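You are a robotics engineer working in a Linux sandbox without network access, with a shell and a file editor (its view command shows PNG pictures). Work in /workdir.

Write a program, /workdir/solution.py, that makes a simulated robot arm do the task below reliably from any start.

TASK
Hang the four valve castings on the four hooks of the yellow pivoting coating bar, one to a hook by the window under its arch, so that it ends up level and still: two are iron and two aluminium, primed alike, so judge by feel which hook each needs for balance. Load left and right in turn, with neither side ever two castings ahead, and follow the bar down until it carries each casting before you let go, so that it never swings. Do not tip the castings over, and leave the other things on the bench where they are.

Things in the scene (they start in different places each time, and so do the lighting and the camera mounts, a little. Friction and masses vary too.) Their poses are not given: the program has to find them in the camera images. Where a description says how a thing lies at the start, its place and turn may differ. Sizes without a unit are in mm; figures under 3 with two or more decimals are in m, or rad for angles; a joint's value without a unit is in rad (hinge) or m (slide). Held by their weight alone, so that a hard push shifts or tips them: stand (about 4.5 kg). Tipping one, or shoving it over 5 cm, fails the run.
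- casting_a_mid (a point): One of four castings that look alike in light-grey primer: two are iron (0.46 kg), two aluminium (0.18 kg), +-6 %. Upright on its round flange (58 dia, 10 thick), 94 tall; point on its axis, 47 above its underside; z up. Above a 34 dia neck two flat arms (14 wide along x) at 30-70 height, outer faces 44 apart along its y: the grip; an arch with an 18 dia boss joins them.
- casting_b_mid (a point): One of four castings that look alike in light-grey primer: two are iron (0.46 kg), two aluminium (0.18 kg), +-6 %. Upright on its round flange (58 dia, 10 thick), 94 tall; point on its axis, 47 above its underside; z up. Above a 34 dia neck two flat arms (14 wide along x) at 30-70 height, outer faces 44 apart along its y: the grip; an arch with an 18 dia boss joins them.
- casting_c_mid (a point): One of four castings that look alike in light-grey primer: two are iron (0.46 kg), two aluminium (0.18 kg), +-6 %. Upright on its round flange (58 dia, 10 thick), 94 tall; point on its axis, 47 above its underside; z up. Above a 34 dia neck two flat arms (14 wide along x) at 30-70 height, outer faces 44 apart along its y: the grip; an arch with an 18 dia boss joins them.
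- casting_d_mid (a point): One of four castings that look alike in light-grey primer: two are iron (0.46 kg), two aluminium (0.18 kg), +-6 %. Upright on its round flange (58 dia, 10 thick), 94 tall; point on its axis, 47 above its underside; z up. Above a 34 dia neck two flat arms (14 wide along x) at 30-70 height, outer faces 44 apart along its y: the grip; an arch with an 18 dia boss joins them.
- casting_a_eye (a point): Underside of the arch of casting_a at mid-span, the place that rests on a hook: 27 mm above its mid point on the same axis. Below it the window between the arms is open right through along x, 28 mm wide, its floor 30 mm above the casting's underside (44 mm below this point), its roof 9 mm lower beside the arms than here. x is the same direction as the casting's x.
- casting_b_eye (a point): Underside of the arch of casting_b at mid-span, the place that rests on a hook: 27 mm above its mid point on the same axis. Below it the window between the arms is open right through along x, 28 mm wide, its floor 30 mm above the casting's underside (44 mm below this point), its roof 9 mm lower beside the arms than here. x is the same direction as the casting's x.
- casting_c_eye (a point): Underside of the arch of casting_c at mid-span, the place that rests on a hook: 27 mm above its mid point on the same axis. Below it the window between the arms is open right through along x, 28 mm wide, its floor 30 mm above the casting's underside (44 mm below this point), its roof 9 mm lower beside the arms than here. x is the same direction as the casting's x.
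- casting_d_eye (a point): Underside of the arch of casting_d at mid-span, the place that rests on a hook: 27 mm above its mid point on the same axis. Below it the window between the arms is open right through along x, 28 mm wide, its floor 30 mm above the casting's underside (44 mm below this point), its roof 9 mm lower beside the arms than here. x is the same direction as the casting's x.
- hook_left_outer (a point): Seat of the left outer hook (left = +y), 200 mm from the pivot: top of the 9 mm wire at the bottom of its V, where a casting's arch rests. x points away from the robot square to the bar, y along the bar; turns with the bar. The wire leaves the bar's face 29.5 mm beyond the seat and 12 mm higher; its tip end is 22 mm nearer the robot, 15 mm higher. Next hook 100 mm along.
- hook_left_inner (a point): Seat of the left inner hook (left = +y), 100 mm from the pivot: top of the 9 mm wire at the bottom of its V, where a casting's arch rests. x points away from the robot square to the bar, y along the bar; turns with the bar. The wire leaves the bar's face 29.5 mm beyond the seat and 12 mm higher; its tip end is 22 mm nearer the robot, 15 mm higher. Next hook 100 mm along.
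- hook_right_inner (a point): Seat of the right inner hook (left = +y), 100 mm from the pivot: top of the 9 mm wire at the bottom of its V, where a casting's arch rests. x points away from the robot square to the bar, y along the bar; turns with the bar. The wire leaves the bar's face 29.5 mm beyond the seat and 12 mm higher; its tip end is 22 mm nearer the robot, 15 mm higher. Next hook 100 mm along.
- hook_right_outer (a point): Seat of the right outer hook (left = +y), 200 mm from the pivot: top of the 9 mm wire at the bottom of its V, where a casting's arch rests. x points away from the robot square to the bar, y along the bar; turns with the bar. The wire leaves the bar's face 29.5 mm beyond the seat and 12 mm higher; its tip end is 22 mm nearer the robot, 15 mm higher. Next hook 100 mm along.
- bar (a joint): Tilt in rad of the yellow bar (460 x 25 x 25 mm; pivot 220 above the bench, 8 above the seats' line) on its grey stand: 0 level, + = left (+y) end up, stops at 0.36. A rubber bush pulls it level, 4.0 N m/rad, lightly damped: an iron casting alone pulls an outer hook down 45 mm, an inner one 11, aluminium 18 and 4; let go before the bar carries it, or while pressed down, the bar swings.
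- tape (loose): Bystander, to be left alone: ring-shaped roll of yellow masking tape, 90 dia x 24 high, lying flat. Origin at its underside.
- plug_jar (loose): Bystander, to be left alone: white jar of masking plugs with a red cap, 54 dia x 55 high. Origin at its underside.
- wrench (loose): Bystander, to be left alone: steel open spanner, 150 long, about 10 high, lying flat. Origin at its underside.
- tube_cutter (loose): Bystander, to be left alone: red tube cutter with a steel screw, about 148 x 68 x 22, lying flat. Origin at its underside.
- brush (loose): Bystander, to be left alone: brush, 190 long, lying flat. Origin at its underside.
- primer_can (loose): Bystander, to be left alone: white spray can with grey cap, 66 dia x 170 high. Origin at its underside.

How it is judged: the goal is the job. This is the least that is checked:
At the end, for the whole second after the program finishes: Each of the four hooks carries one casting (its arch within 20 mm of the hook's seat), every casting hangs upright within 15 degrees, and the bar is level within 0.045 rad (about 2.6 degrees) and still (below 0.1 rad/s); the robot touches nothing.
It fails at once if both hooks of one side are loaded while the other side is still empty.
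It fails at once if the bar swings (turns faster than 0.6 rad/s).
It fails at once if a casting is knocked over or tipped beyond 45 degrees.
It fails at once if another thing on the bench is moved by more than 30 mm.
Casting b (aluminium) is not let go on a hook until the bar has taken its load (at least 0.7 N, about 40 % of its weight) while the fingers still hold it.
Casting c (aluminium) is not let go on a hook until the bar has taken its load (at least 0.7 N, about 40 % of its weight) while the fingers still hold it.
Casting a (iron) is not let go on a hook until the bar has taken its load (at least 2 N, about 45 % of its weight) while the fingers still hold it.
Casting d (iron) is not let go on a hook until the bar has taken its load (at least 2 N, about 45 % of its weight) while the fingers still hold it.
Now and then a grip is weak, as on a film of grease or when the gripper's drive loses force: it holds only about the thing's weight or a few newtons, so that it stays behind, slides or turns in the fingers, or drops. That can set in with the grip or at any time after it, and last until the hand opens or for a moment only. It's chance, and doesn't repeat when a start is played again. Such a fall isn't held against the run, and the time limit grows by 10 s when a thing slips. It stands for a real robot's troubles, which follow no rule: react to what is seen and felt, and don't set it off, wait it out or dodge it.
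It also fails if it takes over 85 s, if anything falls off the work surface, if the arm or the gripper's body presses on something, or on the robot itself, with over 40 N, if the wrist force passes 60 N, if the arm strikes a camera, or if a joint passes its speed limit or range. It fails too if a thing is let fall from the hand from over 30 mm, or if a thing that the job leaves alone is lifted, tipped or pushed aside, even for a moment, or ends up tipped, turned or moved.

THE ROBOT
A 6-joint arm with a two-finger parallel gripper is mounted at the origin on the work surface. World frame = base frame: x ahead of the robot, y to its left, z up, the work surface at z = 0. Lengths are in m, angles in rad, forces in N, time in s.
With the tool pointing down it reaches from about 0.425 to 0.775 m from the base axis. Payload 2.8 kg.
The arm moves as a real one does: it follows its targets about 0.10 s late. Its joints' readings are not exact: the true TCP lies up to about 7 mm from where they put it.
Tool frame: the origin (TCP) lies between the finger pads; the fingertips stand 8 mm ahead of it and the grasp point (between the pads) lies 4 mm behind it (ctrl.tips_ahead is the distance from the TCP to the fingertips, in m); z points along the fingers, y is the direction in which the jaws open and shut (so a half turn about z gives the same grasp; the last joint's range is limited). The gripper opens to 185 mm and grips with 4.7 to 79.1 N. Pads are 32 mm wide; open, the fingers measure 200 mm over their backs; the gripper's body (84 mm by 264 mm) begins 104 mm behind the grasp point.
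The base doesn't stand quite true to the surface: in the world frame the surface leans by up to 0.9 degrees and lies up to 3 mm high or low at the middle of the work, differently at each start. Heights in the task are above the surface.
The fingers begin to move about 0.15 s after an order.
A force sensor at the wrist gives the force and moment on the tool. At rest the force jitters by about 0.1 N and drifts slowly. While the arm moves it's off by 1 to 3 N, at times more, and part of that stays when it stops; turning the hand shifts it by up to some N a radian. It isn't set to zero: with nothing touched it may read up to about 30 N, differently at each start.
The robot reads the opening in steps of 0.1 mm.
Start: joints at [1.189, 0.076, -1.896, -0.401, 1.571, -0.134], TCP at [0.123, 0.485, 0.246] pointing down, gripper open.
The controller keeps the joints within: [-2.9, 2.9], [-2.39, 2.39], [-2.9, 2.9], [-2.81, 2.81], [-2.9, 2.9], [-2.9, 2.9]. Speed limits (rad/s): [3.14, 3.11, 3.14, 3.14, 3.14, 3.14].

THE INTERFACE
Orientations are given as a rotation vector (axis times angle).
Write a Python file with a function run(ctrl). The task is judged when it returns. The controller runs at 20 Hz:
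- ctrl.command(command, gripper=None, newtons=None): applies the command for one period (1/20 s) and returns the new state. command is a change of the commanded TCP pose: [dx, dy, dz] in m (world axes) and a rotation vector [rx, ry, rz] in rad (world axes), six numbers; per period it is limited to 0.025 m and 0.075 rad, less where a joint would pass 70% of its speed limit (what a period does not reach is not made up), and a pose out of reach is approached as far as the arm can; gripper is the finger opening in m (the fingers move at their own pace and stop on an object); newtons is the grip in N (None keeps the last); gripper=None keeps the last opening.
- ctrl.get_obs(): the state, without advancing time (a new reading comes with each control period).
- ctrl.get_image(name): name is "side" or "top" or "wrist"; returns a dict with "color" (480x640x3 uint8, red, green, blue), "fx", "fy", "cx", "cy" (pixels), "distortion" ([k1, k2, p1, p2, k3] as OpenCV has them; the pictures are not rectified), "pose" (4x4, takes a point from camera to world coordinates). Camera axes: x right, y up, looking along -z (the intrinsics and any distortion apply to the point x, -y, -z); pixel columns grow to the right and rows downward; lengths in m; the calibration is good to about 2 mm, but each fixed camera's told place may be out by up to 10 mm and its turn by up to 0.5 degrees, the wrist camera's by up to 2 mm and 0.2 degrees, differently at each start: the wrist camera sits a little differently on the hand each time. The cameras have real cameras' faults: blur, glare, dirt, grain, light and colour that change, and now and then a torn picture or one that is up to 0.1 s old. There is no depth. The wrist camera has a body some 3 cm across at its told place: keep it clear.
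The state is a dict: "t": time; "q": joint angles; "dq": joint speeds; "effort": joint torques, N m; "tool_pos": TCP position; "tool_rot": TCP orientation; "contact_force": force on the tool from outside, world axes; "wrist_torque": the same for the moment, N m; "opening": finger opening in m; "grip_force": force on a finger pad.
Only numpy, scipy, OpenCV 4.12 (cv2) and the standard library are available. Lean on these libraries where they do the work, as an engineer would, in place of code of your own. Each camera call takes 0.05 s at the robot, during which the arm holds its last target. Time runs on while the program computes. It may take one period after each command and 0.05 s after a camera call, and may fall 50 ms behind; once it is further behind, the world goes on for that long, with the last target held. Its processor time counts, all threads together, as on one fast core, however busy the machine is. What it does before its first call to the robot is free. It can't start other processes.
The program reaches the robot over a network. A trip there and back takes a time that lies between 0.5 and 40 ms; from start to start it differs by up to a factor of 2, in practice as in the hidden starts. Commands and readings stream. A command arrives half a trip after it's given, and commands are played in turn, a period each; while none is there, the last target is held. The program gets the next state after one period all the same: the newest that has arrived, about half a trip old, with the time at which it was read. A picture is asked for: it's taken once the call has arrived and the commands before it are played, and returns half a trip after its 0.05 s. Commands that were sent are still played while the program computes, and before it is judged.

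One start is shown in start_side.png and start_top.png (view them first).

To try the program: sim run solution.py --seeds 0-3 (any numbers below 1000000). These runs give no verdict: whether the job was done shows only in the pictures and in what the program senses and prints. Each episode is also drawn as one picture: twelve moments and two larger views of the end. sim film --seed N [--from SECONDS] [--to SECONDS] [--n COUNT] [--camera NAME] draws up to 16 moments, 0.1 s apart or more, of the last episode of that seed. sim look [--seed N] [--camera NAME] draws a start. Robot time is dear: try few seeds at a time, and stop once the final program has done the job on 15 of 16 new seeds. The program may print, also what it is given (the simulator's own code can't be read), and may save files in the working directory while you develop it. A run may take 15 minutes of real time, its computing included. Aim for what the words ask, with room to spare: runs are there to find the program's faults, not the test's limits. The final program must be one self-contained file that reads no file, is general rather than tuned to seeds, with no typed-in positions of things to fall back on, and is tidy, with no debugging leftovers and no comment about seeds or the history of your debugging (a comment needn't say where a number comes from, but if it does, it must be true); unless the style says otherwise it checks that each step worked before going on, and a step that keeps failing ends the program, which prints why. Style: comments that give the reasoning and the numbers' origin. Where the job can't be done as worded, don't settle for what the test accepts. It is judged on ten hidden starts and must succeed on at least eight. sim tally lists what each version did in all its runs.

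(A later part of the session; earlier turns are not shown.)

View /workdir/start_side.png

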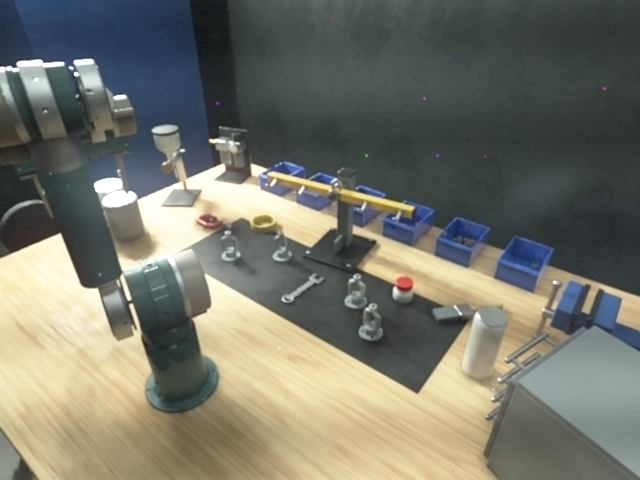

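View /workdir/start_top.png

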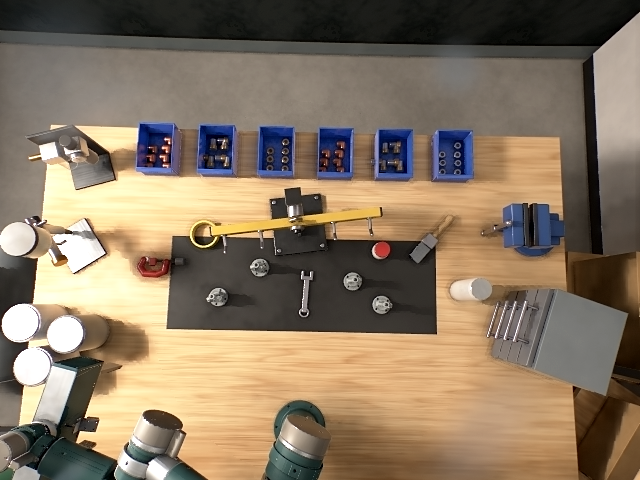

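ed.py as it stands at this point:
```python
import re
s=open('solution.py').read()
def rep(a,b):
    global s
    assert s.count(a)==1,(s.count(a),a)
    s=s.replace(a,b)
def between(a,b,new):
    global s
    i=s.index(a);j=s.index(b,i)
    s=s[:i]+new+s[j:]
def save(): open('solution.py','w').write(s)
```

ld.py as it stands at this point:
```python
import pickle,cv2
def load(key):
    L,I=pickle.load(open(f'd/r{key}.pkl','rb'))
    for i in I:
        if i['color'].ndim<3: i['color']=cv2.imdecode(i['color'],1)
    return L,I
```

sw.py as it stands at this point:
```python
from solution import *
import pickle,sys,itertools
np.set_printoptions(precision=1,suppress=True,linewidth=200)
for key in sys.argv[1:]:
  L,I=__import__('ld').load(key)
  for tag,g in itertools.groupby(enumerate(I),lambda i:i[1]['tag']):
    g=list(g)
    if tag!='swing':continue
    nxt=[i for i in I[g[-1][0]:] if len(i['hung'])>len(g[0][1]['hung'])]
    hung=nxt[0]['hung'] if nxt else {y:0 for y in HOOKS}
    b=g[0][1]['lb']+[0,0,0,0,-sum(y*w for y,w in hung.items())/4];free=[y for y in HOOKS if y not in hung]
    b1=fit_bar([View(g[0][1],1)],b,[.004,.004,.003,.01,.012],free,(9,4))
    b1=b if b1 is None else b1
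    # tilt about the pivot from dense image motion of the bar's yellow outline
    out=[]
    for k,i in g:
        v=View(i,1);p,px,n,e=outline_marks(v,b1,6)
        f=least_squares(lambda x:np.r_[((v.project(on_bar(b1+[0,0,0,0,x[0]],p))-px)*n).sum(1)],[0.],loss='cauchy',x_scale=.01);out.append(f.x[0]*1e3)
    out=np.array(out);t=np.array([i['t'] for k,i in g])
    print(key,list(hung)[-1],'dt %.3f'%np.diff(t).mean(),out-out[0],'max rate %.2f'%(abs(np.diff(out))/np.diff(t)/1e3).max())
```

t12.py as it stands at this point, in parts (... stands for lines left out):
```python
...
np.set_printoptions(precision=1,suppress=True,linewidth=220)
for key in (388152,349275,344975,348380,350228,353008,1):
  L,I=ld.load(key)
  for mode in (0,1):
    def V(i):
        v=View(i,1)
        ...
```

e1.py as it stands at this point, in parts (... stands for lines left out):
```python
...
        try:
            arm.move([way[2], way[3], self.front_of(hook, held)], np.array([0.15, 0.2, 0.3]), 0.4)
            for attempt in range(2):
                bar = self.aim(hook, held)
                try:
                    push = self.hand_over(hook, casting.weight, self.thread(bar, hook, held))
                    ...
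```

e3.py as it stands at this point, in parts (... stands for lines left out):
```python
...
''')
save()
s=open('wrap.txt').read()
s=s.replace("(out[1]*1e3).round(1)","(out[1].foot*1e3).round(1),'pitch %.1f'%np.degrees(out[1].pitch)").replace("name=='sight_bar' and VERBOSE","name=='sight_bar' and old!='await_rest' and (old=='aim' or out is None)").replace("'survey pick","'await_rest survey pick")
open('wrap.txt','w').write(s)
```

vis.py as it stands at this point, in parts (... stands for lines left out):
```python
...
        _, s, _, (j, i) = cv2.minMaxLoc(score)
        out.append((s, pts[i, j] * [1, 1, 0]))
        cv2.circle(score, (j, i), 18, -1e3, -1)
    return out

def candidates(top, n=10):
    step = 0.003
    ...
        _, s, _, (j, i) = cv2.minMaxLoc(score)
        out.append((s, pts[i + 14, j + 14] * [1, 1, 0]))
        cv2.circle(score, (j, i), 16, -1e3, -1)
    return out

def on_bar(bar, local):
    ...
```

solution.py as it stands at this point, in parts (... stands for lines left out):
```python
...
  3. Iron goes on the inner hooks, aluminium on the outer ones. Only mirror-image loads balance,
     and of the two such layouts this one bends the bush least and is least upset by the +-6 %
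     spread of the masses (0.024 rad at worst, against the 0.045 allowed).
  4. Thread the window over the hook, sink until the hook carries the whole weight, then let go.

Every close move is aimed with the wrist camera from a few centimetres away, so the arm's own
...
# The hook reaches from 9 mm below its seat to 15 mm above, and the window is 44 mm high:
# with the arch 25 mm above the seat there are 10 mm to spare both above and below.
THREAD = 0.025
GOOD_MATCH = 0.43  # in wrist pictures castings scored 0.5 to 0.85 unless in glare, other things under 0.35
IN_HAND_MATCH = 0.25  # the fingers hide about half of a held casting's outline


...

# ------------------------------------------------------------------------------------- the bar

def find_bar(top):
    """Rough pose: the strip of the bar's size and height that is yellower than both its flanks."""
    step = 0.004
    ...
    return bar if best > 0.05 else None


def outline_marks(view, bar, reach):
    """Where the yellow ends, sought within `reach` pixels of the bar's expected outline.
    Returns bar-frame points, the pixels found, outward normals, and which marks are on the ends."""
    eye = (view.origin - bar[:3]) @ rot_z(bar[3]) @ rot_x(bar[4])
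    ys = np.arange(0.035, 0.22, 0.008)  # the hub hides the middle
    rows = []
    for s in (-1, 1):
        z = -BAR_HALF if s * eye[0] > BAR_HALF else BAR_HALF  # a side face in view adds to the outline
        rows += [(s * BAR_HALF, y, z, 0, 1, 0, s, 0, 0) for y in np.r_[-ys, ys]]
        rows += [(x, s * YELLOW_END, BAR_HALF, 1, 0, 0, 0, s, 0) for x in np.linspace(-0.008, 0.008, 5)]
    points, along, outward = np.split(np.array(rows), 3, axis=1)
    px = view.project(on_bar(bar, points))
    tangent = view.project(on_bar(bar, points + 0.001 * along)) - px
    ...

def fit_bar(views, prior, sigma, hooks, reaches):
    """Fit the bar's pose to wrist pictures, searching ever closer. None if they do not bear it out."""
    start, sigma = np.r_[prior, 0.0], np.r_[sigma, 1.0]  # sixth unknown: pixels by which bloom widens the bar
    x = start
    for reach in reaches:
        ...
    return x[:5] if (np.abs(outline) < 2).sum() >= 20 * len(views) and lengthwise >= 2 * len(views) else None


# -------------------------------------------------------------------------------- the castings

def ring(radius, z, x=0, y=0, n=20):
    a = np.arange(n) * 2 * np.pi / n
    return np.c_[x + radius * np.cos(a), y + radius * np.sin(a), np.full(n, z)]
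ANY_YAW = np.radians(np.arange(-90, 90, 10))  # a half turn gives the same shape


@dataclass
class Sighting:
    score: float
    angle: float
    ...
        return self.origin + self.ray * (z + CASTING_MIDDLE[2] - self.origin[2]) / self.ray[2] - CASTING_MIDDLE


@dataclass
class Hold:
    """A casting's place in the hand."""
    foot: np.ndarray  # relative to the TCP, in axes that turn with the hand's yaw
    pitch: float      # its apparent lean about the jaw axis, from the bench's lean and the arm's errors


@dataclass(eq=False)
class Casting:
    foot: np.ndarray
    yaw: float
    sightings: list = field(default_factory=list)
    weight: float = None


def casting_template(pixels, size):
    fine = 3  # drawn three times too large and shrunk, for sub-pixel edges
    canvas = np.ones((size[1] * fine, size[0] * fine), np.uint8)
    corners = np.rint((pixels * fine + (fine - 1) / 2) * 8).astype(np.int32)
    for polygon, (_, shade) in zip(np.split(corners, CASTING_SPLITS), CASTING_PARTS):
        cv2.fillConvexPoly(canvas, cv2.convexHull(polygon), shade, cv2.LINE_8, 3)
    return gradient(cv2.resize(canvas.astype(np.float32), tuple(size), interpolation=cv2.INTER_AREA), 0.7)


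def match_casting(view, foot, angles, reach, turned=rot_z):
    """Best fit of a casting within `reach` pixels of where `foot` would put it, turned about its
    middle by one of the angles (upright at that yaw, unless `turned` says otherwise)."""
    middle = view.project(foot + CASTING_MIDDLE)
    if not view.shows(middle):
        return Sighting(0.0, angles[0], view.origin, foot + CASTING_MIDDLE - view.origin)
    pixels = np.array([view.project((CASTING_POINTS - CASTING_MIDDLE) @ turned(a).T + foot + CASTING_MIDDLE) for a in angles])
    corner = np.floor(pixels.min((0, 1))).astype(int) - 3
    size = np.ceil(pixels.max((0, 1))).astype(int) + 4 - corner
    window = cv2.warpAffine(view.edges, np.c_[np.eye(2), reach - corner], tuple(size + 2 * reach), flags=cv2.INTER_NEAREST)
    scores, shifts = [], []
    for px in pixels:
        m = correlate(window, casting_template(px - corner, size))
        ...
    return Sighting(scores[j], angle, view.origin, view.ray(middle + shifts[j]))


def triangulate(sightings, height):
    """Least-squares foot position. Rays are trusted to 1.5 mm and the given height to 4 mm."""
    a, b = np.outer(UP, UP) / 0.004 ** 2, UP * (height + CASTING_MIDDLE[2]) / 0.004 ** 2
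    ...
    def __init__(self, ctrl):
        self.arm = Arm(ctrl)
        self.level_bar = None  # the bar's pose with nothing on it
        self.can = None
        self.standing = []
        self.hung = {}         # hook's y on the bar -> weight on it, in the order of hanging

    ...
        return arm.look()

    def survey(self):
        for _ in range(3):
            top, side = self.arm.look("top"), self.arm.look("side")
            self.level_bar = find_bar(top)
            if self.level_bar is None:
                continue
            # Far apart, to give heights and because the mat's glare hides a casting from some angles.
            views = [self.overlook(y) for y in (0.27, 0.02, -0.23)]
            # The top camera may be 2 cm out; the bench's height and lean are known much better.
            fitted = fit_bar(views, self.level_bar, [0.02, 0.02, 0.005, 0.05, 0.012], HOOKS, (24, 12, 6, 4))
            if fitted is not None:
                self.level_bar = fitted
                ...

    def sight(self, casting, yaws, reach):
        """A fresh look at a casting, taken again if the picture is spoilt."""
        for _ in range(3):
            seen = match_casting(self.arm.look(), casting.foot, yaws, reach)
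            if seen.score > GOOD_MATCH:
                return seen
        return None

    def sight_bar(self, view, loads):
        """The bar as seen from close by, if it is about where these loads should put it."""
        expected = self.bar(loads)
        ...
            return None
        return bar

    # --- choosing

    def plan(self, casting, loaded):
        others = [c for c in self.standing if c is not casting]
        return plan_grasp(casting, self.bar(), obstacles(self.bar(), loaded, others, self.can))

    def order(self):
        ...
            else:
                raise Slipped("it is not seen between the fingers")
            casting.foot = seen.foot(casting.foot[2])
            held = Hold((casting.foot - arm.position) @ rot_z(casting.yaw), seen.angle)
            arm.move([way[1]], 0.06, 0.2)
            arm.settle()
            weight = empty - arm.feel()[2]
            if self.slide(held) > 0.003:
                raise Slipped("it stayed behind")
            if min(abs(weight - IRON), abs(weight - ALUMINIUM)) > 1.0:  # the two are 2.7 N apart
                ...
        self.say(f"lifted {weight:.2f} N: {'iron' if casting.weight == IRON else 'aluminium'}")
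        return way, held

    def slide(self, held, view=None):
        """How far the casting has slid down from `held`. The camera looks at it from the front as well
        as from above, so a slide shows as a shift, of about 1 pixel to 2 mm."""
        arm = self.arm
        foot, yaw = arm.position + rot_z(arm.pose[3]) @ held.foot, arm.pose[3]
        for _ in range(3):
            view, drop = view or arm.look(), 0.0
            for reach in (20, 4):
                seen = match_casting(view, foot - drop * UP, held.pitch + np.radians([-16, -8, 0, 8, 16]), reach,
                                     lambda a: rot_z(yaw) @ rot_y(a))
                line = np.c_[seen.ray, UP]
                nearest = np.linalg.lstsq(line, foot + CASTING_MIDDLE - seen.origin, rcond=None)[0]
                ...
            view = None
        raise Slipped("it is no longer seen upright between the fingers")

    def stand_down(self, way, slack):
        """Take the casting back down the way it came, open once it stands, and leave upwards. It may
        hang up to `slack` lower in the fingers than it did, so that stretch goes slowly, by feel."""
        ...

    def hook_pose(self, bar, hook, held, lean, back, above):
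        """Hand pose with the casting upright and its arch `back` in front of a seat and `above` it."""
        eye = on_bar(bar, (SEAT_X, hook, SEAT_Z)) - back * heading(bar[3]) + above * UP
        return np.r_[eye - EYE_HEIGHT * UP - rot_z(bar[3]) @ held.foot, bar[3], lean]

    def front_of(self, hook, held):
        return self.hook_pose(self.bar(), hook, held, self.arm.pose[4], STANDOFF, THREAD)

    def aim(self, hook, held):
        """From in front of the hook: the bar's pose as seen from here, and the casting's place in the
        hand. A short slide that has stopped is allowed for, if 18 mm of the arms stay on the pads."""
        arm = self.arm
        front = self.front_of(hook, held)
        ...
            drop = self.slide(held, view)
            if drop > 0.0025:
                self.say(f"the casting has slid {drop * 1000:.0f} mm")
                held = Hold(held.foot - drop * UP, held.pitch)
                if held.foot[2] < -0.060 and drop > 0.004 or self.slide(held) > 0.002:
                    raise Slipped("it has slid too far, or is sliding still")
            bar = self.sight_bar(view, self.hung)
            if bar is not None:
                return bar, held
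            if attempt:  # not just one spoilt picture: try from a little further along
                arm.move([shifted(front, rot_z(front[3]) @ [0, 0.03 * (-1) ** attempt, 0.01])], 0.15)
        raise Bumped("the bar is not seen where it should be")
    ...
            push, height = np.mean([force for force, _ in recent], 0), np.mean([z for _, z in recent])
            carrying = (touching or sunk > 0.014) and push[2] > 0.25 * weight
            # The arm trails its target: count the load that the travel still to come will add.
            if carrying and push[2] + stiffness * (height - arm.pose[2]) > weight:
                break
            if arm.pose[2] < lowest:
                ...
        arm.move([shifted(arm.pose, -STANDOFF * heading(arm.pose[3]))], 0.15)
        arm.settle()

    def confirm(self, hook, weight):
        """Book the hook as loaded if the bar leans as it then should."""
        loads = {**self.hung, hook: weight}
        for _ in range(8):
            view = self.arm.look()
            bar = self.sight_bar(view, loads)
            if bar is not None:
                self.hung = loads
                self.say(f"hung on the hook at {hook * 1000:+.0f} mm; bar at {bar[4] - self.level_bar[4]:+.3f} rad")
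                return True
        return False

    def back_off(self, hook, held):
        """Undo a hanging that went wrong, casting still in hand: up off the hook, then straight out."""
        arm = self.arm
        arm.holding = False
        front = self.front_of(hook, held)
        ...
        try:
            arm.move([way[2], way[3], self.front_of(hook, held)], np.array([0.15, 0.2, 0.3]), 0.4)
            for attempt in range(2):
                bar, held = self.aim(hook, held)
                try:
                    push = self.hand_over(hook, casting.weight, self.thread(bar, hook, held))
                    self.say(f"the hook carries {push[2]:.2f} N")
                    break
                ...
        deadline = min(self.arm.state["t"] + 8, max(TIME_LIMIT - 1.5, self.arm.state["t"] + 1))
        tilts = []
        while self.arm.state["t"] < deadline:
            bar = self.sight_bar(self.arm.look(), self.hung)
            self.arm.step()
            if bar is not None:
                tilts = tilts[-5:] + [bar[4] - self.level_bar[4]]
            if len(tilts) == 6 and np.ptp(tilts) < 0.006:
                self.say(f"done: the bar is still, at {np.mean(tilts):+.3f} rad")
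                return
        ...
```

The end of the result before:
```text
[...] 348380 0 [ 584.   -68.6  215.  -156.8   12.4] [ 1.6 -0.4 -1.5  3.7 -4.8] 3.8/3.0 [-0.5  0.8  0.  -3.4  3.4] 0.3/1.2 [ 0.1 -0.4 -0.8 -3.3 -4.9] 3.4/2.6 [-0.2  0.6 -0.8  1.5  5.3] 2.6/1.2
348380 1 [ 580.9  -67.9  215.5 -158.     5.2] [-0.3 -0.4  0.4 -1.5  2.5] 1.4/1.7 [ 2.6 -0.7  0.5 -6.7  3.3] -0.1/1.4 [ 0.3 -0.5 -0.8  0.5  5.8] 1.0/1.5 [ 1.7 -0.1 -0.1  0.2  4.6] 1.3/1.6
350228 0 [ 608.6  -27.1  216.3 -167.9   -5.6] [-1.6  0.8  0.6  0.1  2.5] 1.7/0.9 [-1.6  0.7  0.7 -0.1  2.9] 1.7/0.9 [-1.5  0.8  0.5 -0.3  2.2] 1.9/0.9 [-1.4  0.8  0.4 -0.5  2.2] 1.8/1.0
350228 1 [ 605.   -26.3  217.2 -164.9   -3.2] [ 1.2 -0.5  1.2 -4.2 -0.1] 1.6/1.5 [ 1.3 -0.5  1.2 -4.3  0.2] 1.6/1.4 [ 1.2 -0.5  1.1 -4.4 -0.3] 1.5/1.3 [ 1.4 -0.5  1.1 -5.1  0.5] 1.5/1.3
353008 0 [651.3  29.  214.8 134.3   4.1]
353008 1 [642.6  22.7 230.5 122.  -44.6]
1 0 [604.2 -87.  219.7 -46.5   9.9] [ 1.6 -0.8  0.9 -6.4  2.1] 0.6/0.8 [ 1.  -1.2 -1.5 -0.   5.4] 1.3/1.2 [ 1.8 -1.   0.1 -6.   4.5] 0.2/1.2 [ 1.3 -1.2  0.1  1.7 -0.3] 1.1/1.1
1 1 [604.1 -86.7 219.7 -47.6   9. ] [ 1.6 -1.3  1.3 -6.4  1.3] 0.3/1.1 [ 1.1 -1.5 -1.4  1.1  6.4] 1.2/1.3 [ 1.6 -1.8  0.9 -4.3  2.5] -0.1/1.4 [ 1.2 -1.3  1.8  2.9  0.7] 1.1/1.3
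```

```bash
cd /workdir; cat > e4.py <<'E'
import ed
from ed import rep,between,save
between('def outline_marks(','    points, along, outward','''def outline_marks(view, bar, reach):
    """Where the yellow top face ends, sought within `reach` pixels of its expected outline.
    Returns bar-frame points, the pixels found, outward normals, and which marks are on the ends."""
    ys = np.arange(0.035, 0.22, 0.008)  # the hub hides the middle
    # The near edge serves only for a rough fix: depending on the light, the yellow seems to end at
    # the top or at the bottom of the front face.
    rows = [(s * BAR_HALF, y, BAR_HALF, 0, 1, 0, s, 0, 0) for s in ((1, -1) if reach > ROUGH else (1,)) for y in np.r_[-ys, ys]]
    rows += [(x, s * YELLOW_END, BAR_HALF, 1, 0, 0, 0, s, 0) for s in (-1, 1) for x in np.linspace(-0.008, 0.008, 5)]
''')
rep('''def find_bar(top):''','''ROUGH = 10  # searches wider than this many pixels are for a rough fix


def find_bar(top):''')
between('    start, sigma = np.r_[prior','\n\n# -------------------------------------------------------------------------------- the castings','''    bar = prior
    for reach in reaches:
        outlines = [outline_marks(v, bar, reach) for v in views]
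        # Wires are too thin to be told from clutter until the outline has brought the pose close.
        wires = [wire_marks(v, bar, reach, () if reach > ROUGH else hooks) for v in views]

        def misses(pose, marks):
            return np.concatenate([((v.project(on_bar(pose, m[0])) - m[1]) * m[2]).sum(1) for v, m in zip(views, marks)])

        def residuals(pose):
            # Neighbouring outline marks share their errors, so each counts for less than a wire mark.
            return np.r_[0.4 * misses(pose, outlines), misses(pose, wires), (pose - prior) / sigma]

        bar = least_squares(residuals, bar, loss="soft_l1" if reach > ROUGH else "cauchy", x_scale=sigma, max_nfev=12).x
    good, ends = np.abs(misses(bar, outlines)) < 2, np.concatenate([m[3] for m in outlines])
    lengthwise = (np.abs(misses(bar, wires)) < 2).sum() + good[ends].sum() / 2
    return bar if good[~ends].sum() >= 10 * len(views) and lengthwise >= 2 * len(views) else None
''')
save()
E
python3 e4.py; sed -i 's/for mode in (0,1)/for mode in (0,)/; s/(24, 12, 6, 4)/(24, 12, 8, 4)/' t12.py; sed -i 's/(24, 12, 6, 4)/(24, 12, 8, 4)/' solution.py; python3 t12.py
cat > t13.py <<'E'
from solution import *
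import ld,sys
out=[]
for key in sys.argv[1:]:
  L,I=ld.load(key)
  lb=fit_bar([View(i,1) for i in I[2:5]],find_bar(View(I[0])),[0.02, 0.02, 0.005, 0.05, 0.012], HOOKS, (24, 12, 8, 4))
  for i in [I[3]]+[i for i in I if i['tag']=='aim'][::3][:2]:
    v=View(i,1);e=lb+[0,0,0,0,-sum(y*w for y,w in i['hung'].items())/4];fr=[y for y in HOOKS if y not in i['hung']]
    b=lb if i is I[3] else fit_bar([v],e,[0.004, 0.004, 0.003, 0.01, 0.012],fr,(9,4))
    o=i['color'][:260,:,::-1].copy()
    for u in outline_marks(v,b,4)[1]: cv2.circle(o,tuple(np.rint(u).astype(int)),1,(255,0,0),-1)
    for u in wire_marks(v,b,4,fr)[1]: cv2.circle(o,tuple(np.rint(u).astype(int)),1,(0,255,0),-1)
    for y in fr:
        for u in v.project(on_bar(b,WIRE+[0,y,0])): cv2.circle(o,tuple(np.rint(u).astype(int)),1,(0,0,255),-1)
    out.append(o)
  out+=[o*0]*(-len(out)%3)
cv2.imwrite('m.png',np.vstack([np.hstack(out[k:k+3]) for k in range(0,len(out),3)]))
E
python3 t13.py 388152 349275 344975 348380 350228
```

View /workdir/m.png

```text
388152 0 [625.6  18.6 217.8  76.9   4. ] [ 1.1 -1.1  0.2  2.3  0.4] -0.0/0.7 [ 2.   0.   0.8 -6.6  0.3] 0.1/0.6 [ 0.4 -0.8  0.3 -2.2  6.5] 0.2/0.6 [ 1.5 -0.2 -1.8 -3.7  8.5] 0.3/0.7
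349275 0 [578.6  10.  214.8  45.   14.8] [ 0.6 -0.5 -0.7 -1.2 -0.7] -0.1/0.6 [  4.1   0.4  -0.4 -10.8   4.3] 0.1/0.6 [ 0.9 -0.8 -0.1  0.4 -0.4] 0.1/0.3 [ 1.5  0.4 -0.5 -1.6  2.7] 0.2/0.7
344975 0 [578.7 -34.6 216.   46.9   9.3] [ 1.3  0.  -0.6 -0.3  3.2] 0.2/0.6 [ 0.2 -1.  -0.8 -2.5  0.4] 0.2/0.7 [ 2.3  0.2  0.  -3.9  2.1] -0.1/0.6 [ 1.2 -1.   0.1  2.  -0.2] 0.1/0.4
348380 0 [ 580.4  -67.9  215.5 -152.7   11.6] [ 1.2 -0.4 -1.7  0.8 -4. ] 0.3/0.7 [ 2.9  0.1 -0.3 -9.1  3.2] -0.0/0.3 [ 0.7 -0.4 -1.6 -1.4 -2.2] 0.2/0.6 [ 1.8  0.3 -1.2 -2.5  4.8] 0.1/0.5
350228 0 [ 604.3  -25.9  217.3 -162.3   -2.2] [ 1.4 -0.1  0.2 -4.1  3.7] 0.2/0.8 [ 1.4 -0.2  0.3 -4.3  4.2] 0.2/0.8 [ 1.6 -0.1  0.1 -5.3  3.5] 0.1/0.8 [ 1.6 -0.1  0.1 -5.5  3.5] 0.2/0.8
353008 0 [647.   28.4 214.2 138.7   5.6]
1 0 [603.7 -86.8 219.5 -45.8  10.3] [ 1.8 -1.   1.  -8.2  0.8] -0.4/0.7 [ 0.7 -1.4 -1.4 -1.8  5.6] 0.2/0.7 [  2.6  -1.3   0.1 -11.8   1.7] -0.2/0.7 [ 1.2 -1.4  0.6  1.3  0.9] 0.0/0.3
```

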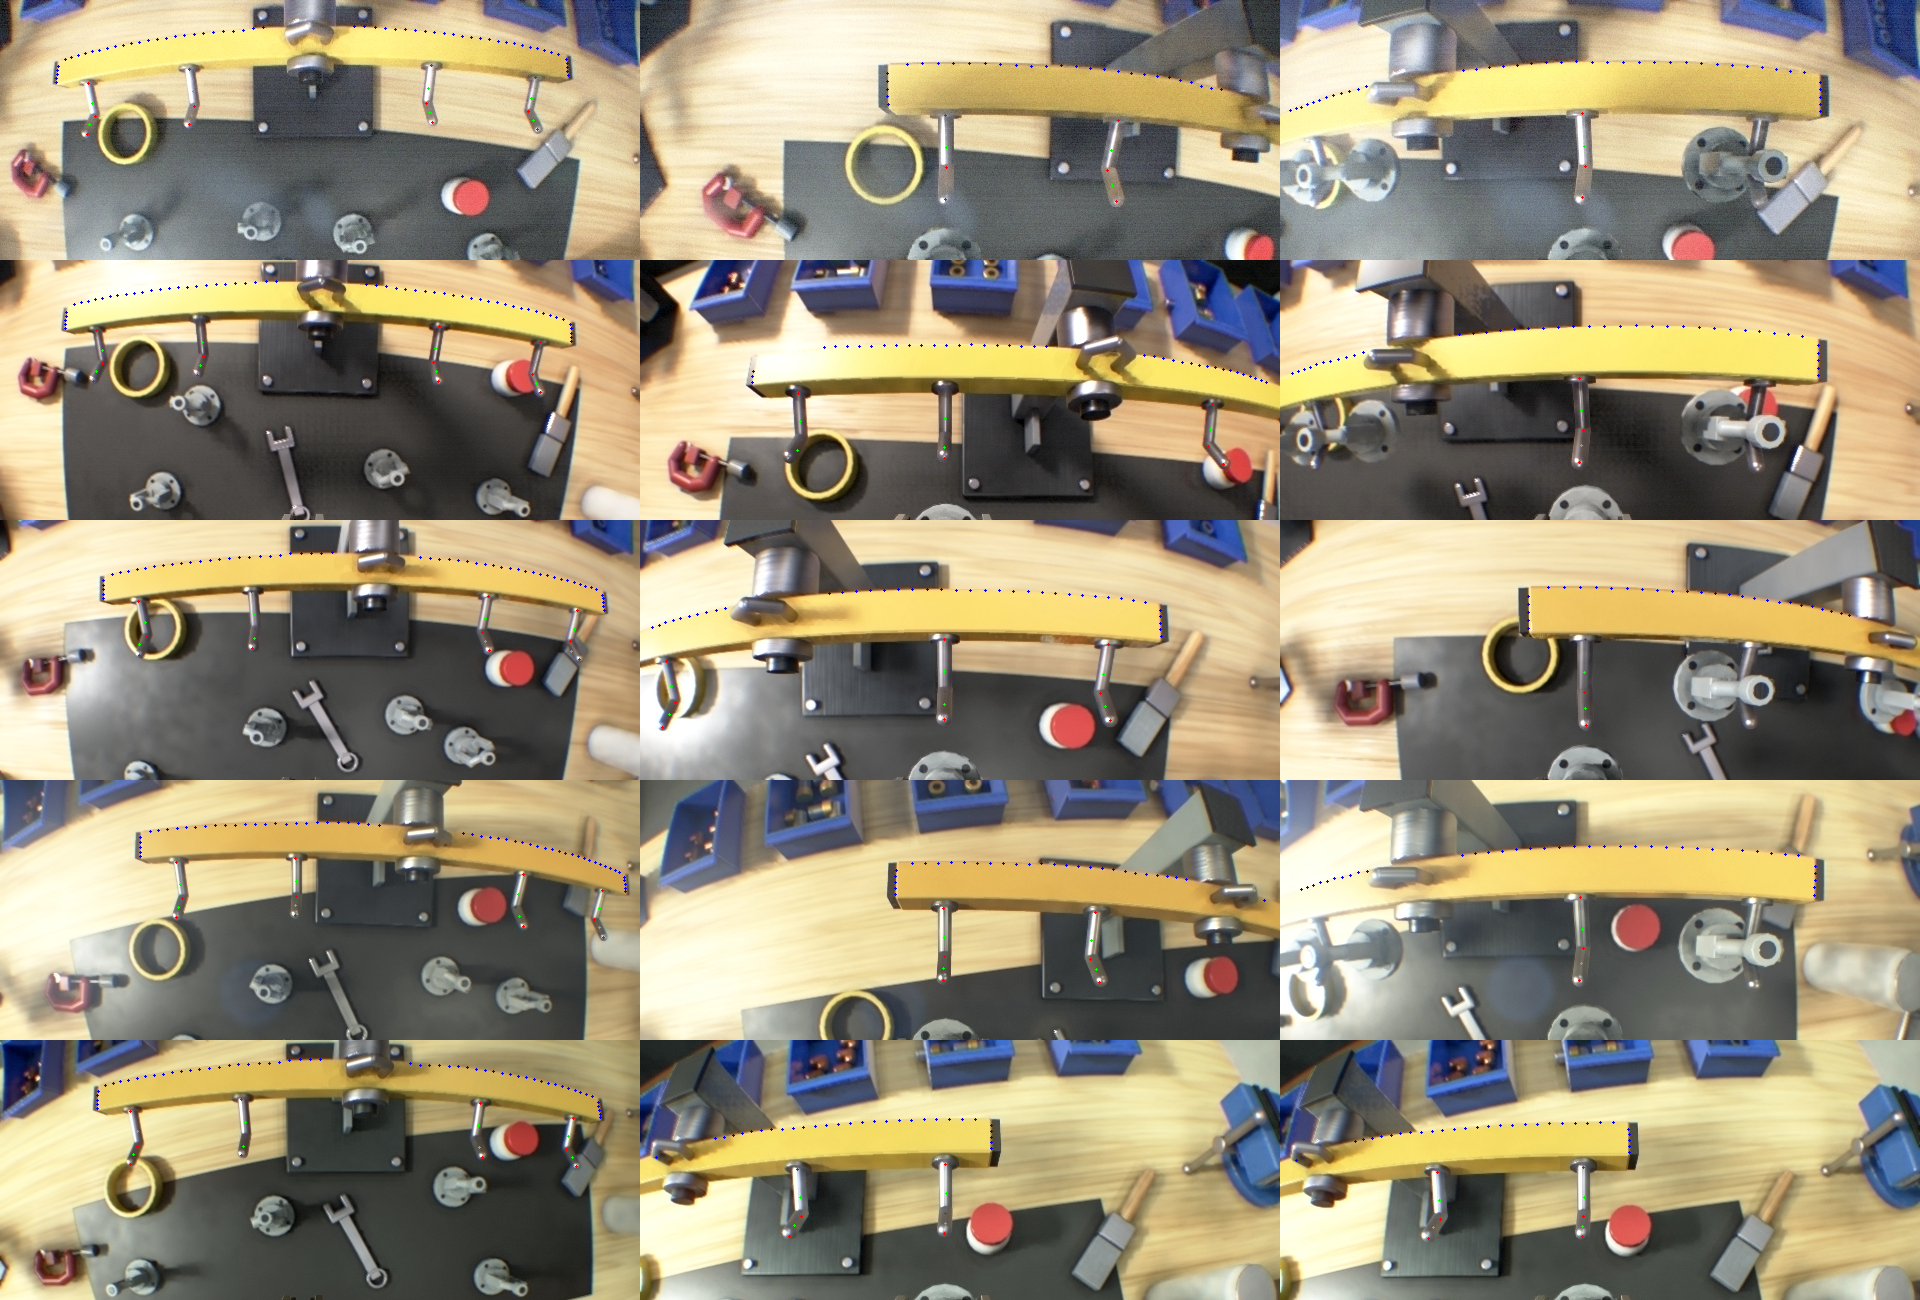

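```bash
cd /workdir; cat > e5.py <<'E'
import ed
from ed import rep,between,save
between('@dataclass\nclass Hold:','@dataclass(eq=False)','')
between('def match_casting(','    window = cv2.warpAffine','''def casting_pixels(view, foot, turn):
    return view.project((CASTING_POINTS - CASTING_MIDDLE) @ turn.T + foot + CASTING_MIDDLE)


def frame(pixels):
    """Corner and size of the patch that holds all these outlines."""
    corner = np.floor(pixels.min((0, 1))).astype(int) - 3
    return corner, np.ceil(pixels.max((0, 1))).astype(int) + 4 - corner


def patch(view, corner, size):
    return cv2.warpAffine(view.edges, np.c_[np.eye(2), -corner], tuple(size), flags=cv2.INTER_NEAREST)


def match_casting(view, foot, angles, reach, turned=rot_z):
    """Best fit of a casting within `reach` pixels of where `foot` would put it, turned about its
    middle by one of the angles (upright at that yaw, unless `turned` says otherwise)."""
    middle = view.project(foot + CASTING_MIDDLE)
    if not view.shows(middle):
        return Sighting(0.0, angles[0], view.origin, foot + CASTING_MIDDLE - view.origin)
    pixels = np.array([casting_pixels(view, foot, turned(a)) for a in angles])
    corner, size = frame(pixels)
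''')
between('    window = cv2.warpAffine(view.edges, np.c_[np.eye(2), reach','    scores, shifts','''    window = patch(view, corner - reach, size + 2 * reach)
''')
rep('''def triangulate(''','''class Hold:
    """A casting's place in the hand. Hand and camera are one piece, so every later picture can be
    read with the camera pose of the one taken at the grip."""

    DROPS = np.arange(-0.006, 0.040, 0.002)

    def __init__(self, view, foot, yaw, pitch, tcp):
        self.gripped = (foot - tcp) @ rot_z(yaw)  # from the TCP, in axes that turn with the hand's yaw
        self.drop = 0.0
        pixels = np.array([casting_pixels(view, foot - d * UP, rot_z(yaw) @ rot_y(pitch)) for d in self.DROPS])
        self.corner, self.size = frame(pixels)
        self.templates = [casting_template(px - self.corner, self.size) for px in pixels]
        self.zero = 0.0
        self.zero = self.slide(view) or 0.0

    @property
    def foot(self):
        return self.gripped - self.drop * UP

    def slide(self, view):
        """How far the casting has slid straight down since the grip, from its size and place in the
        picture (steady to 0.5 mm in trials). None if it is gone, or has moved in some other way."""
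        window = patch(view, self.corner, self.size)
        scores = [correlate(window, t)[0, 0] for t in self.templates]
        j = int(np.argmax(scores[1:-1])) + 1
        elsewhere = correlate(patch(view, self.corner - 12, self.size + 24), self.templates[j]).max()
        if scores[j] < max(IN_HAND_MATCH, 0.75 * elsewhere):
            return None
        return self.DROPS[j] + 0.002 * vertex(*scores[j - 1:j + 2]) - self.zero


def triangulate(''')
rep("IN_HAND_MATCH = 0.25  # the fingers hide about half of a held casting's outline","IN_HAND_MATCH = 0.3  # the fingers hide part of a held casting, which scored 0.43 to 0.8")
rep('''            for _ in range(3):
                seen = match_casting(arm.look(), casting.foot, np.radians(np.arange(-4, 4.1, 1)), 10,
''','''            for _ in range(3):
                view = arm.look()
                # The bench's lean and the arm's errors make it seem pitched by a degree or two.
                seen = match_casting(view, casting.foot, np.radians(np.arange(-4, 4.1, 1)), 10,
''')
rep("held = Hold((casting.foot - arm.position) @ rot_z(casting.yaw), seen.angle)","held = Hold(view, casting.foot, casting.yaw, seen.angle, arm.position)")
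between('    def slide(self, held','    def stand_down(','''    def slide(self, held, view=None):
        """How much further the casting has slid; a spoilt picture is not taken for a loss."""
        for _ in range(3):
            drop = held.slide(view or self.arm.look())
            if drop is not None:
                return drop - held.drop
            view = None
        raise Slipped("it is no longer seen upright between the fingers")

''')
rep("if self.slide(held) > 0.003:","if self.slide(held) > 0.004:")
rep('''as seen from here, and the casting's place in the
        hand. A short''','''as seen from here. The grip is checked too:
        a short''')
rep("held = Hold(held.foot - drop * UP, held.pitch)","held.drop += drop")
rep("return bar, held","return bar")
rep("bar, held = self.aim","bar = self.aim")
rep('''GOOD_MATCH = 0.43''','''SEEN_LOW = 0.004   # in trials the arch met the hook this much sooner than the pictures promised
GOOD_MATCH = 0.43''')
rep("+ above * UP","+ (above + SEEN_LOW) * UP")
# bar tilt readings
rep('''    # --- choosing
''','''    def sight_tilt(self, bar, tilt):
        """The tilt of a bar whose pivot was located from this same spot, if it is near `tilt`."""
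        seen = fit_bar([self.arm.look()], np.r_[bar[:4], tilt], [0.0005, 0.0005, 0.0005, 0.002, 0.03], (), (9, 4))
        return seen[4] if seen is not None and abs(seen[4] - tilt) < 0.04 else None

    # --- choosing
''')
between('    def sight_bar(','    def sight_tilt','''    def sight_bar(self, view):
        """The bar as seen from close by, if it is about where its loads should put it."""
        expected = self.bar()
        bar = fit_bar([view], expected, [0.004, 0.004, 0.003, 0.01, 0.012], self.free_hooks(), (9, 4))
        if bar is None or np.linalg.norm(bar[:3] - expected[:3]) > 0.012 or abs(bar[4] - expected[4]) > 0.045:
            return None
        return bar

''')
rep('''            bar = self.sight_bar(view, self.hung)
            if bar is not None:
                return bar
''','''            bar = self.sight_bar(view)
            if bar is not None:
                self.near_bar = bar
                return bar
''')
rep('''        self.can = None
''','''        self.near_bar = None   # its pose as last seen from in front of a hook
        self.can = None
''')
rep("def sight_tilt(self, bar, tilt):","def sight_tilt(self, tilt):")
rep('''"""The tilt of a bar whose pivot was located from this same spot, if it is near `tilt`."""
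        seen = fit_bar([self.arm.look()], np.r_[bar[:4], tilt],''','''"""The bar's tilt, if it is near `tilt`, from the spot where its pivot was last located."""
        seen = fit_bar([self.arm.look()], np.r_[self.near_bar[:4], tilt],''')
between('    def confirm(','    def back_off','''    def confirm(self, hook, weight):
        """Book the hook as loaded if the bar leans as it then should (about 0.1 rad more than
        before), or if the casting is seen hanging there."""
        expected = self.near_bar - [0, 0, 0, 0, hook * weight / BUSH]
        foot = on_bar(expected, (SEAT_X, hook, SEAT_Z)) - EYE_HEIGHT * UP
        for _ in range(6):
            tilt = self.sight_tilt(expected[4])
            if tilt is not None or match_casting(self.arm.look(), foot, [expected[3]], 12).score > GOOD_MATCH:
                self.hung[hook] = weight
                self.near_bar = expected
                self.say(f"hung on the hook at {hook * 1000:+.0f} mm")
                return True
        return False

''')
between('            bar = self.sight_bar(self.arm.look(), self.hung)','            if len(tilts)','''            tilt = self.sight_tilt(self.near_bar[4])
            self.arm.step()
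            if tilt is not None:
                tilts = tilts[-5:] + [tilt - self.level_bar[4]]
''')
rep("np.ptp(tilts) < 0.006","np.ptp(tilts) < 0.008")
rep("push[2] + stiffness * (height - arm.pose[2]) > weight:","push[2] + stiffness * (height - arm.pose[2]) > weight + 0.1:")
save()
s=open('wrap.txt').read()
s=s.replace(",'pitch %.1f'%np.degrees(out[1].pitch)","").replace("self.bar(a[1])","self.bar()").replace("'await_rest survey","'sight_tilt await_rest survey")
s=s.replace("            return out\n","            if name=='sight_tilt' and old=='confirm': print('     tilt',None if out is None else round((out-a[0])*1e3))\n            return out\n")
s=s.replace("print('     push',out.round(2),","print('     push',out.round(2),'gap %.1f'%((p0-self.arm.pose)[2]*1e3-out[2]*a[0]**2/4*1e3),")
open('wrap.txt','w').write(s)
E
python3 e5.py; cat > go.sh <<'E'
cat solution.py wrap.txt > dev.py; sim run dev.py --seeds $1 > o.txt; grep -v -e "the hook carries" -e "drawn" -e printed -e " end" o.txt; python3 sw.py $(awk '/key/{print $2}' o.txt) | awk '{a[$1]=a[$1]" "$NF} END{for(k in a)print k,a[k]}'
E
sh go.sh 4,1,14,33
```

```text
seed 4: ran (61.85 s, 1.22 s of it while the program computed)
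  peaks (forces smoothed over 0.04 s; joint_speed as a share of its limit): {'wrist_N': 6.2, 'joint_speed': 0.49}
      5.6 s  found the bar and 4 castings
          [ 0.604 -0.026  0.217 -0.162 -0.002] can [ 0.425 -0.488 -0.003] [([503, -170, 2], -10, [0.87, 0.85, 0.78]), ([503, 95, -1], 9, [0.88, 0.82]), ([357, -220, 4], -16, [0.86, 0.82, 0.76]), ([451, 323, -3], 2, [0.82])]
     11.5 s  lifted 1.86 N: aluminium
         held [  1.1   1.3 -46.9] lean 20 yaw -13 foot [ 505.1 -168.4    2.2]
         bar [ 1.4 -0.2  0.5 -5.4  5.2]
         push [0.82 0.38 1.67] gap 20.3 moved [  0.5   1.5 -37. ]
         tilt 5
     18.8 s  hung on the hook at -200 mm
     23.6 s  lifted 4.45 N: iron
         held [  1.    1.4 -46.9] lean 20 yaw 8 foot [505.   97.   -0.7]
         slide -2.3
         bar [ 0.7 -0.9 -1.  -8.7 -0.7]
         push [-2.6  -1.22  4.66] gap 25.4 moved [  1.5  -0.9 -37. ]
         tilt 4
     31.8 s  hung on the hook at +100 mm
     36.5 s  lifted 4.77 N: iron
         held [  0.9   1.1 -46.8] lean 0 yaw -17 foot [ 359.5 -218.9    4.5]
         bar [ 1.7 -0.3 -2.1 -0.4  8.1]
         push [4.36 0.79 4.89] gap 17.1 moved [  0.6   0.2 -29.3]
         tilt 3
     44.9 s  hung on the hook at -100 mm
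     49.9 s  lifted 1.63 N: aluminium
         held [ -0.    0.6 -46.9] lean 0 yaw 5 foot [452.3 323.8  -2.5]
         bar [ 1.7 -1.4  0.4  0.2  1.3]
         push [-0.44 -0.82  1.51] gap 29.6 moved [  0.   -0.2 -44.8]
         tilt 8
     59.5 s  hung on the hook at +200 mm
     60.4 s  done: the bar is still, at +0.009 rad
    key 350228
seed 1: ran (60.1 s, 1.35 s of it while the program computed)
  peaks (forces smoothed over 0.04 s; joint_speed as a share of its limit): {'wrist_N': 6.19, 'joint_speed': 0.35}
      4.9 s  found the bar and 4 castings
          [0.647 0.028 0.214 0.139 0.006] can [ 0.467 -0.537 -0.006] [([434, 321, -1], -7, [0.86, 0.79]), ([487, -123, 1], -3, [0.84, 0.8, 0.79]), ([470, 114, 1], -6, [0.81, 0.81, 0.73]), ([348, -342, 3], -17, [0.81, 0.75, 0.49])]
     10.6 s  lifted 1.71 N: aluminium
         held [  0.7   2.5 -46.9] lean 7 yaw -4 foot [471.6 115.7   1.7]
         bar [ 1.2 -0.7 -1.  -1.6 -0.3]
         push [1.12 0.11 1.81] gap 18.9 moved [  0.3  -1.4 -37. ]
         tilt 2
     18.3 s  hung on the hook at +200 mm
     22.9 s  lifted 1.75 N: aluminium
         held [  0.7   2.5 -46.9] lean 0 yaw -2 foot [ 489.7 -120.2    0.4]
         slide 3.1
     24.6 s  the casting has slid 3 mm
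         bar [ 1.1  0.3  1.  -6.9 -0.7]
         push [0.95 0.11 1.85] gap 19.8 moved [  0.3   0.  -38.3]
         tilt 5
     30.5 s  hung on the hook at -200 mm
     34.9 s  lifted 5.02 N: iron
         held [  1.1   2.5 -47. ] lean 0 yaw -19 foot [ 353.5 -339.1    3.7]
         bar [ 0.6 -0.3 -1.2 -3.8  0.8]
         push [-0.1   3.15  4.15] gap 20.6 moved [  1.4  -2.5 -30.9]
         tilt -2
     44.3 s  hung on the hook at +100 mm
     48.9 s  lifted 4.51 N: iron
         held [  0.3   2.7 -46.9] lean 0 yaw -6 foot [437.4 322.6  -0.6]
         bar [ 0.4  0.3 -0.9 -0.6  3.2]
         push [ 0.19 -0.45  4.29] gap 22.3 moved [ -0.5   0.4 -33. ]
         tilt -3
     57.8 s  hung on the hook at -100 mm
     58.6 s  done: the bar is still, at +0.001 rad
    key 353008
seed 14: ran (47.22 s, 1.27 s of it while the program computed)
  peaks (forces smoothed over 0.04 s; joint_speed as a share of its limit): {'wrist_N': 5.82, 'joint_speed': 0.49}
      5.2 s  found the bar and 4 castings
          [ 0.587 -0.04   0.218  0.105  0.003] can [ 0.432 -0.46  -0.002] [([429, -342, -1], -11, [0.93, 0.91]), ([461, 127, 2], 29, [0.89, 0.83, 0.6]), ([459, -81, 2], 64, [0.87, 0.81, 0.78]), ([425, 279, -1], -26, [0.85, 0.67])]
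      5.2 s  again: there is no room to grip the casting
     11.2 s  lifted 1.99 N: aluminium
         held [  0.1   1.  -47. ] lean 20 yaw 28 foot [460.4 127.5   2.3]
         slide -3.7
         bar [ 0.4 -0.7 -1.7  1.1 -5.2]
         push [ 0.96 -0.38  2.  ] gap 15.7 moved [  0.6  -1.4 -35.8]
         tilt -1
     18.9 s  hung on the hook at +200 mm
     24.0 s  lifted 1.96 N: aluminium
         held [  0.2   1.1 -67. ] lean 20 yaw -11 foot [ 431.9 -340.     0.3]
         bar [  4.3   0.4  -0.3 -16.7  -4.3]
         push [ 0.93 -0.44  2.02] gap 19.3 moved [  0.1  -0.6 -39.5]
         tilt 4
     31.6 s  hung on the hook at -200 mm
     36.8 s  lifted 4.69 N: iron
         held [  0.9   0.5 -46.9] lean 0 yaw -24 foot [427.6 279.5  -0.7]
         bar [ 0.7 -0.9 -1.3 -5.2 -3.4]
         push [3.72 3.28 4.47] gap 22.1 moved [  1.4  -2.5 -33.3]
         tilt 7
     45.6 s  hung on the hook at +100 mm
     45.6 s  again: there is no room to grip the casting
     45.6 s  again: there is no room to grip the casting
     45.6 s  again: there is no room to grip the casting
     45.6 s  again: there is no room to grip the casting
     45.6 s  again: there is no room to grip the casting
     45.6 s  stopped with 3 of 4 hung: there is no room to grip the casting
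    key 360565
seed 33: ran (68.79 s, 1.81 s of it while the program computed)
  peaks (forces smoothed over 0.04 s; joint_speed as a share of its limit): {'wrist_N': 17.34, 'joint_speed': 0.3}
      5.2 s  found the bar and 4 castings
          [ 0.636 -0.004  0.213 -0.023 -0.004] can [ 0.376 -0.467 -0.007] [([422, -140, 1], -24, [0.83, 0.82, 0.8]), ([444, 127, -3], -9, [0.84, 0.78]), ([423, -370, -4], 10, [0.83, 0.59]), ([458, 294, -7], -2, [0.85])]
     10.7 s  lifted 1.89 N: aluminium
         held [ -0.6   2.2 -66.9] lean -8 yaw 10 foot [ 424.2 -365.8   -2.8]
         bar [ 0.4 -0.8  0.  -0.4  0.3]
         push [-0.58  0.57  2.04] gap 21.6 moved [ -0.4  -1.7 -42. ]
         tilt 4
     20.1 s  hung on the hook at +200 mm
     24.8 s  lifted 1.61 N: aluminium
         held [  0.6   0.9 -47.2] lean 0 yaw -28 foot [ 425.1 -141.     0.2]
         bar [ 2.   0.1  1.  -7.8  0.3]
         push [0.72 0.79 1.9 ] gap 24.4 moved [ -0.   -0.6 -43.4]
         tilt 7
     34.5 s  hung on the hook at -200 mm
         slide 4.1
     41.6 s  again: the casting did not come up properly: it stayed behind
     45.2 s  lifted 4.11 N: iron
         held [  0.3   1.3 -46.8] lean 0 yaw -14 foot [448.6 131.3  -3.5]
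         bar [-0.  -0.5 -0.1 -4.8  5.8]
         push [0.6  0.88 3.97] gap 24.7 moved [ -0.4  -1.3 -34.6]
         tilt 8
     53.2 s  hung on the hook at +100 mm
     57.5 s  lifted 4.55 N: iron
         held [ -0.2   1.5 -46.9] lean 0 yaw -1 foot [458.7 295.8  -7.3]
         bar [ 1.5  0.2 -1.9 -4.9  9. ]
         push [-0.97  0.53  4.56] gap 24.0 moved [ -0.8   0.6 -35.4]
         tilt 1
     66.5 s  hung on the hook at -100 mm
     67.3 s  done: the bar is still, at +0.009 rad
    key 384393
4 run
350228  0.10 0.17 0.04 0.13
353008  0.02 0.08 0.01 0.02
360565  0.02 0.06 0.93
384393  0.07 0.16 0.02 0.05
```

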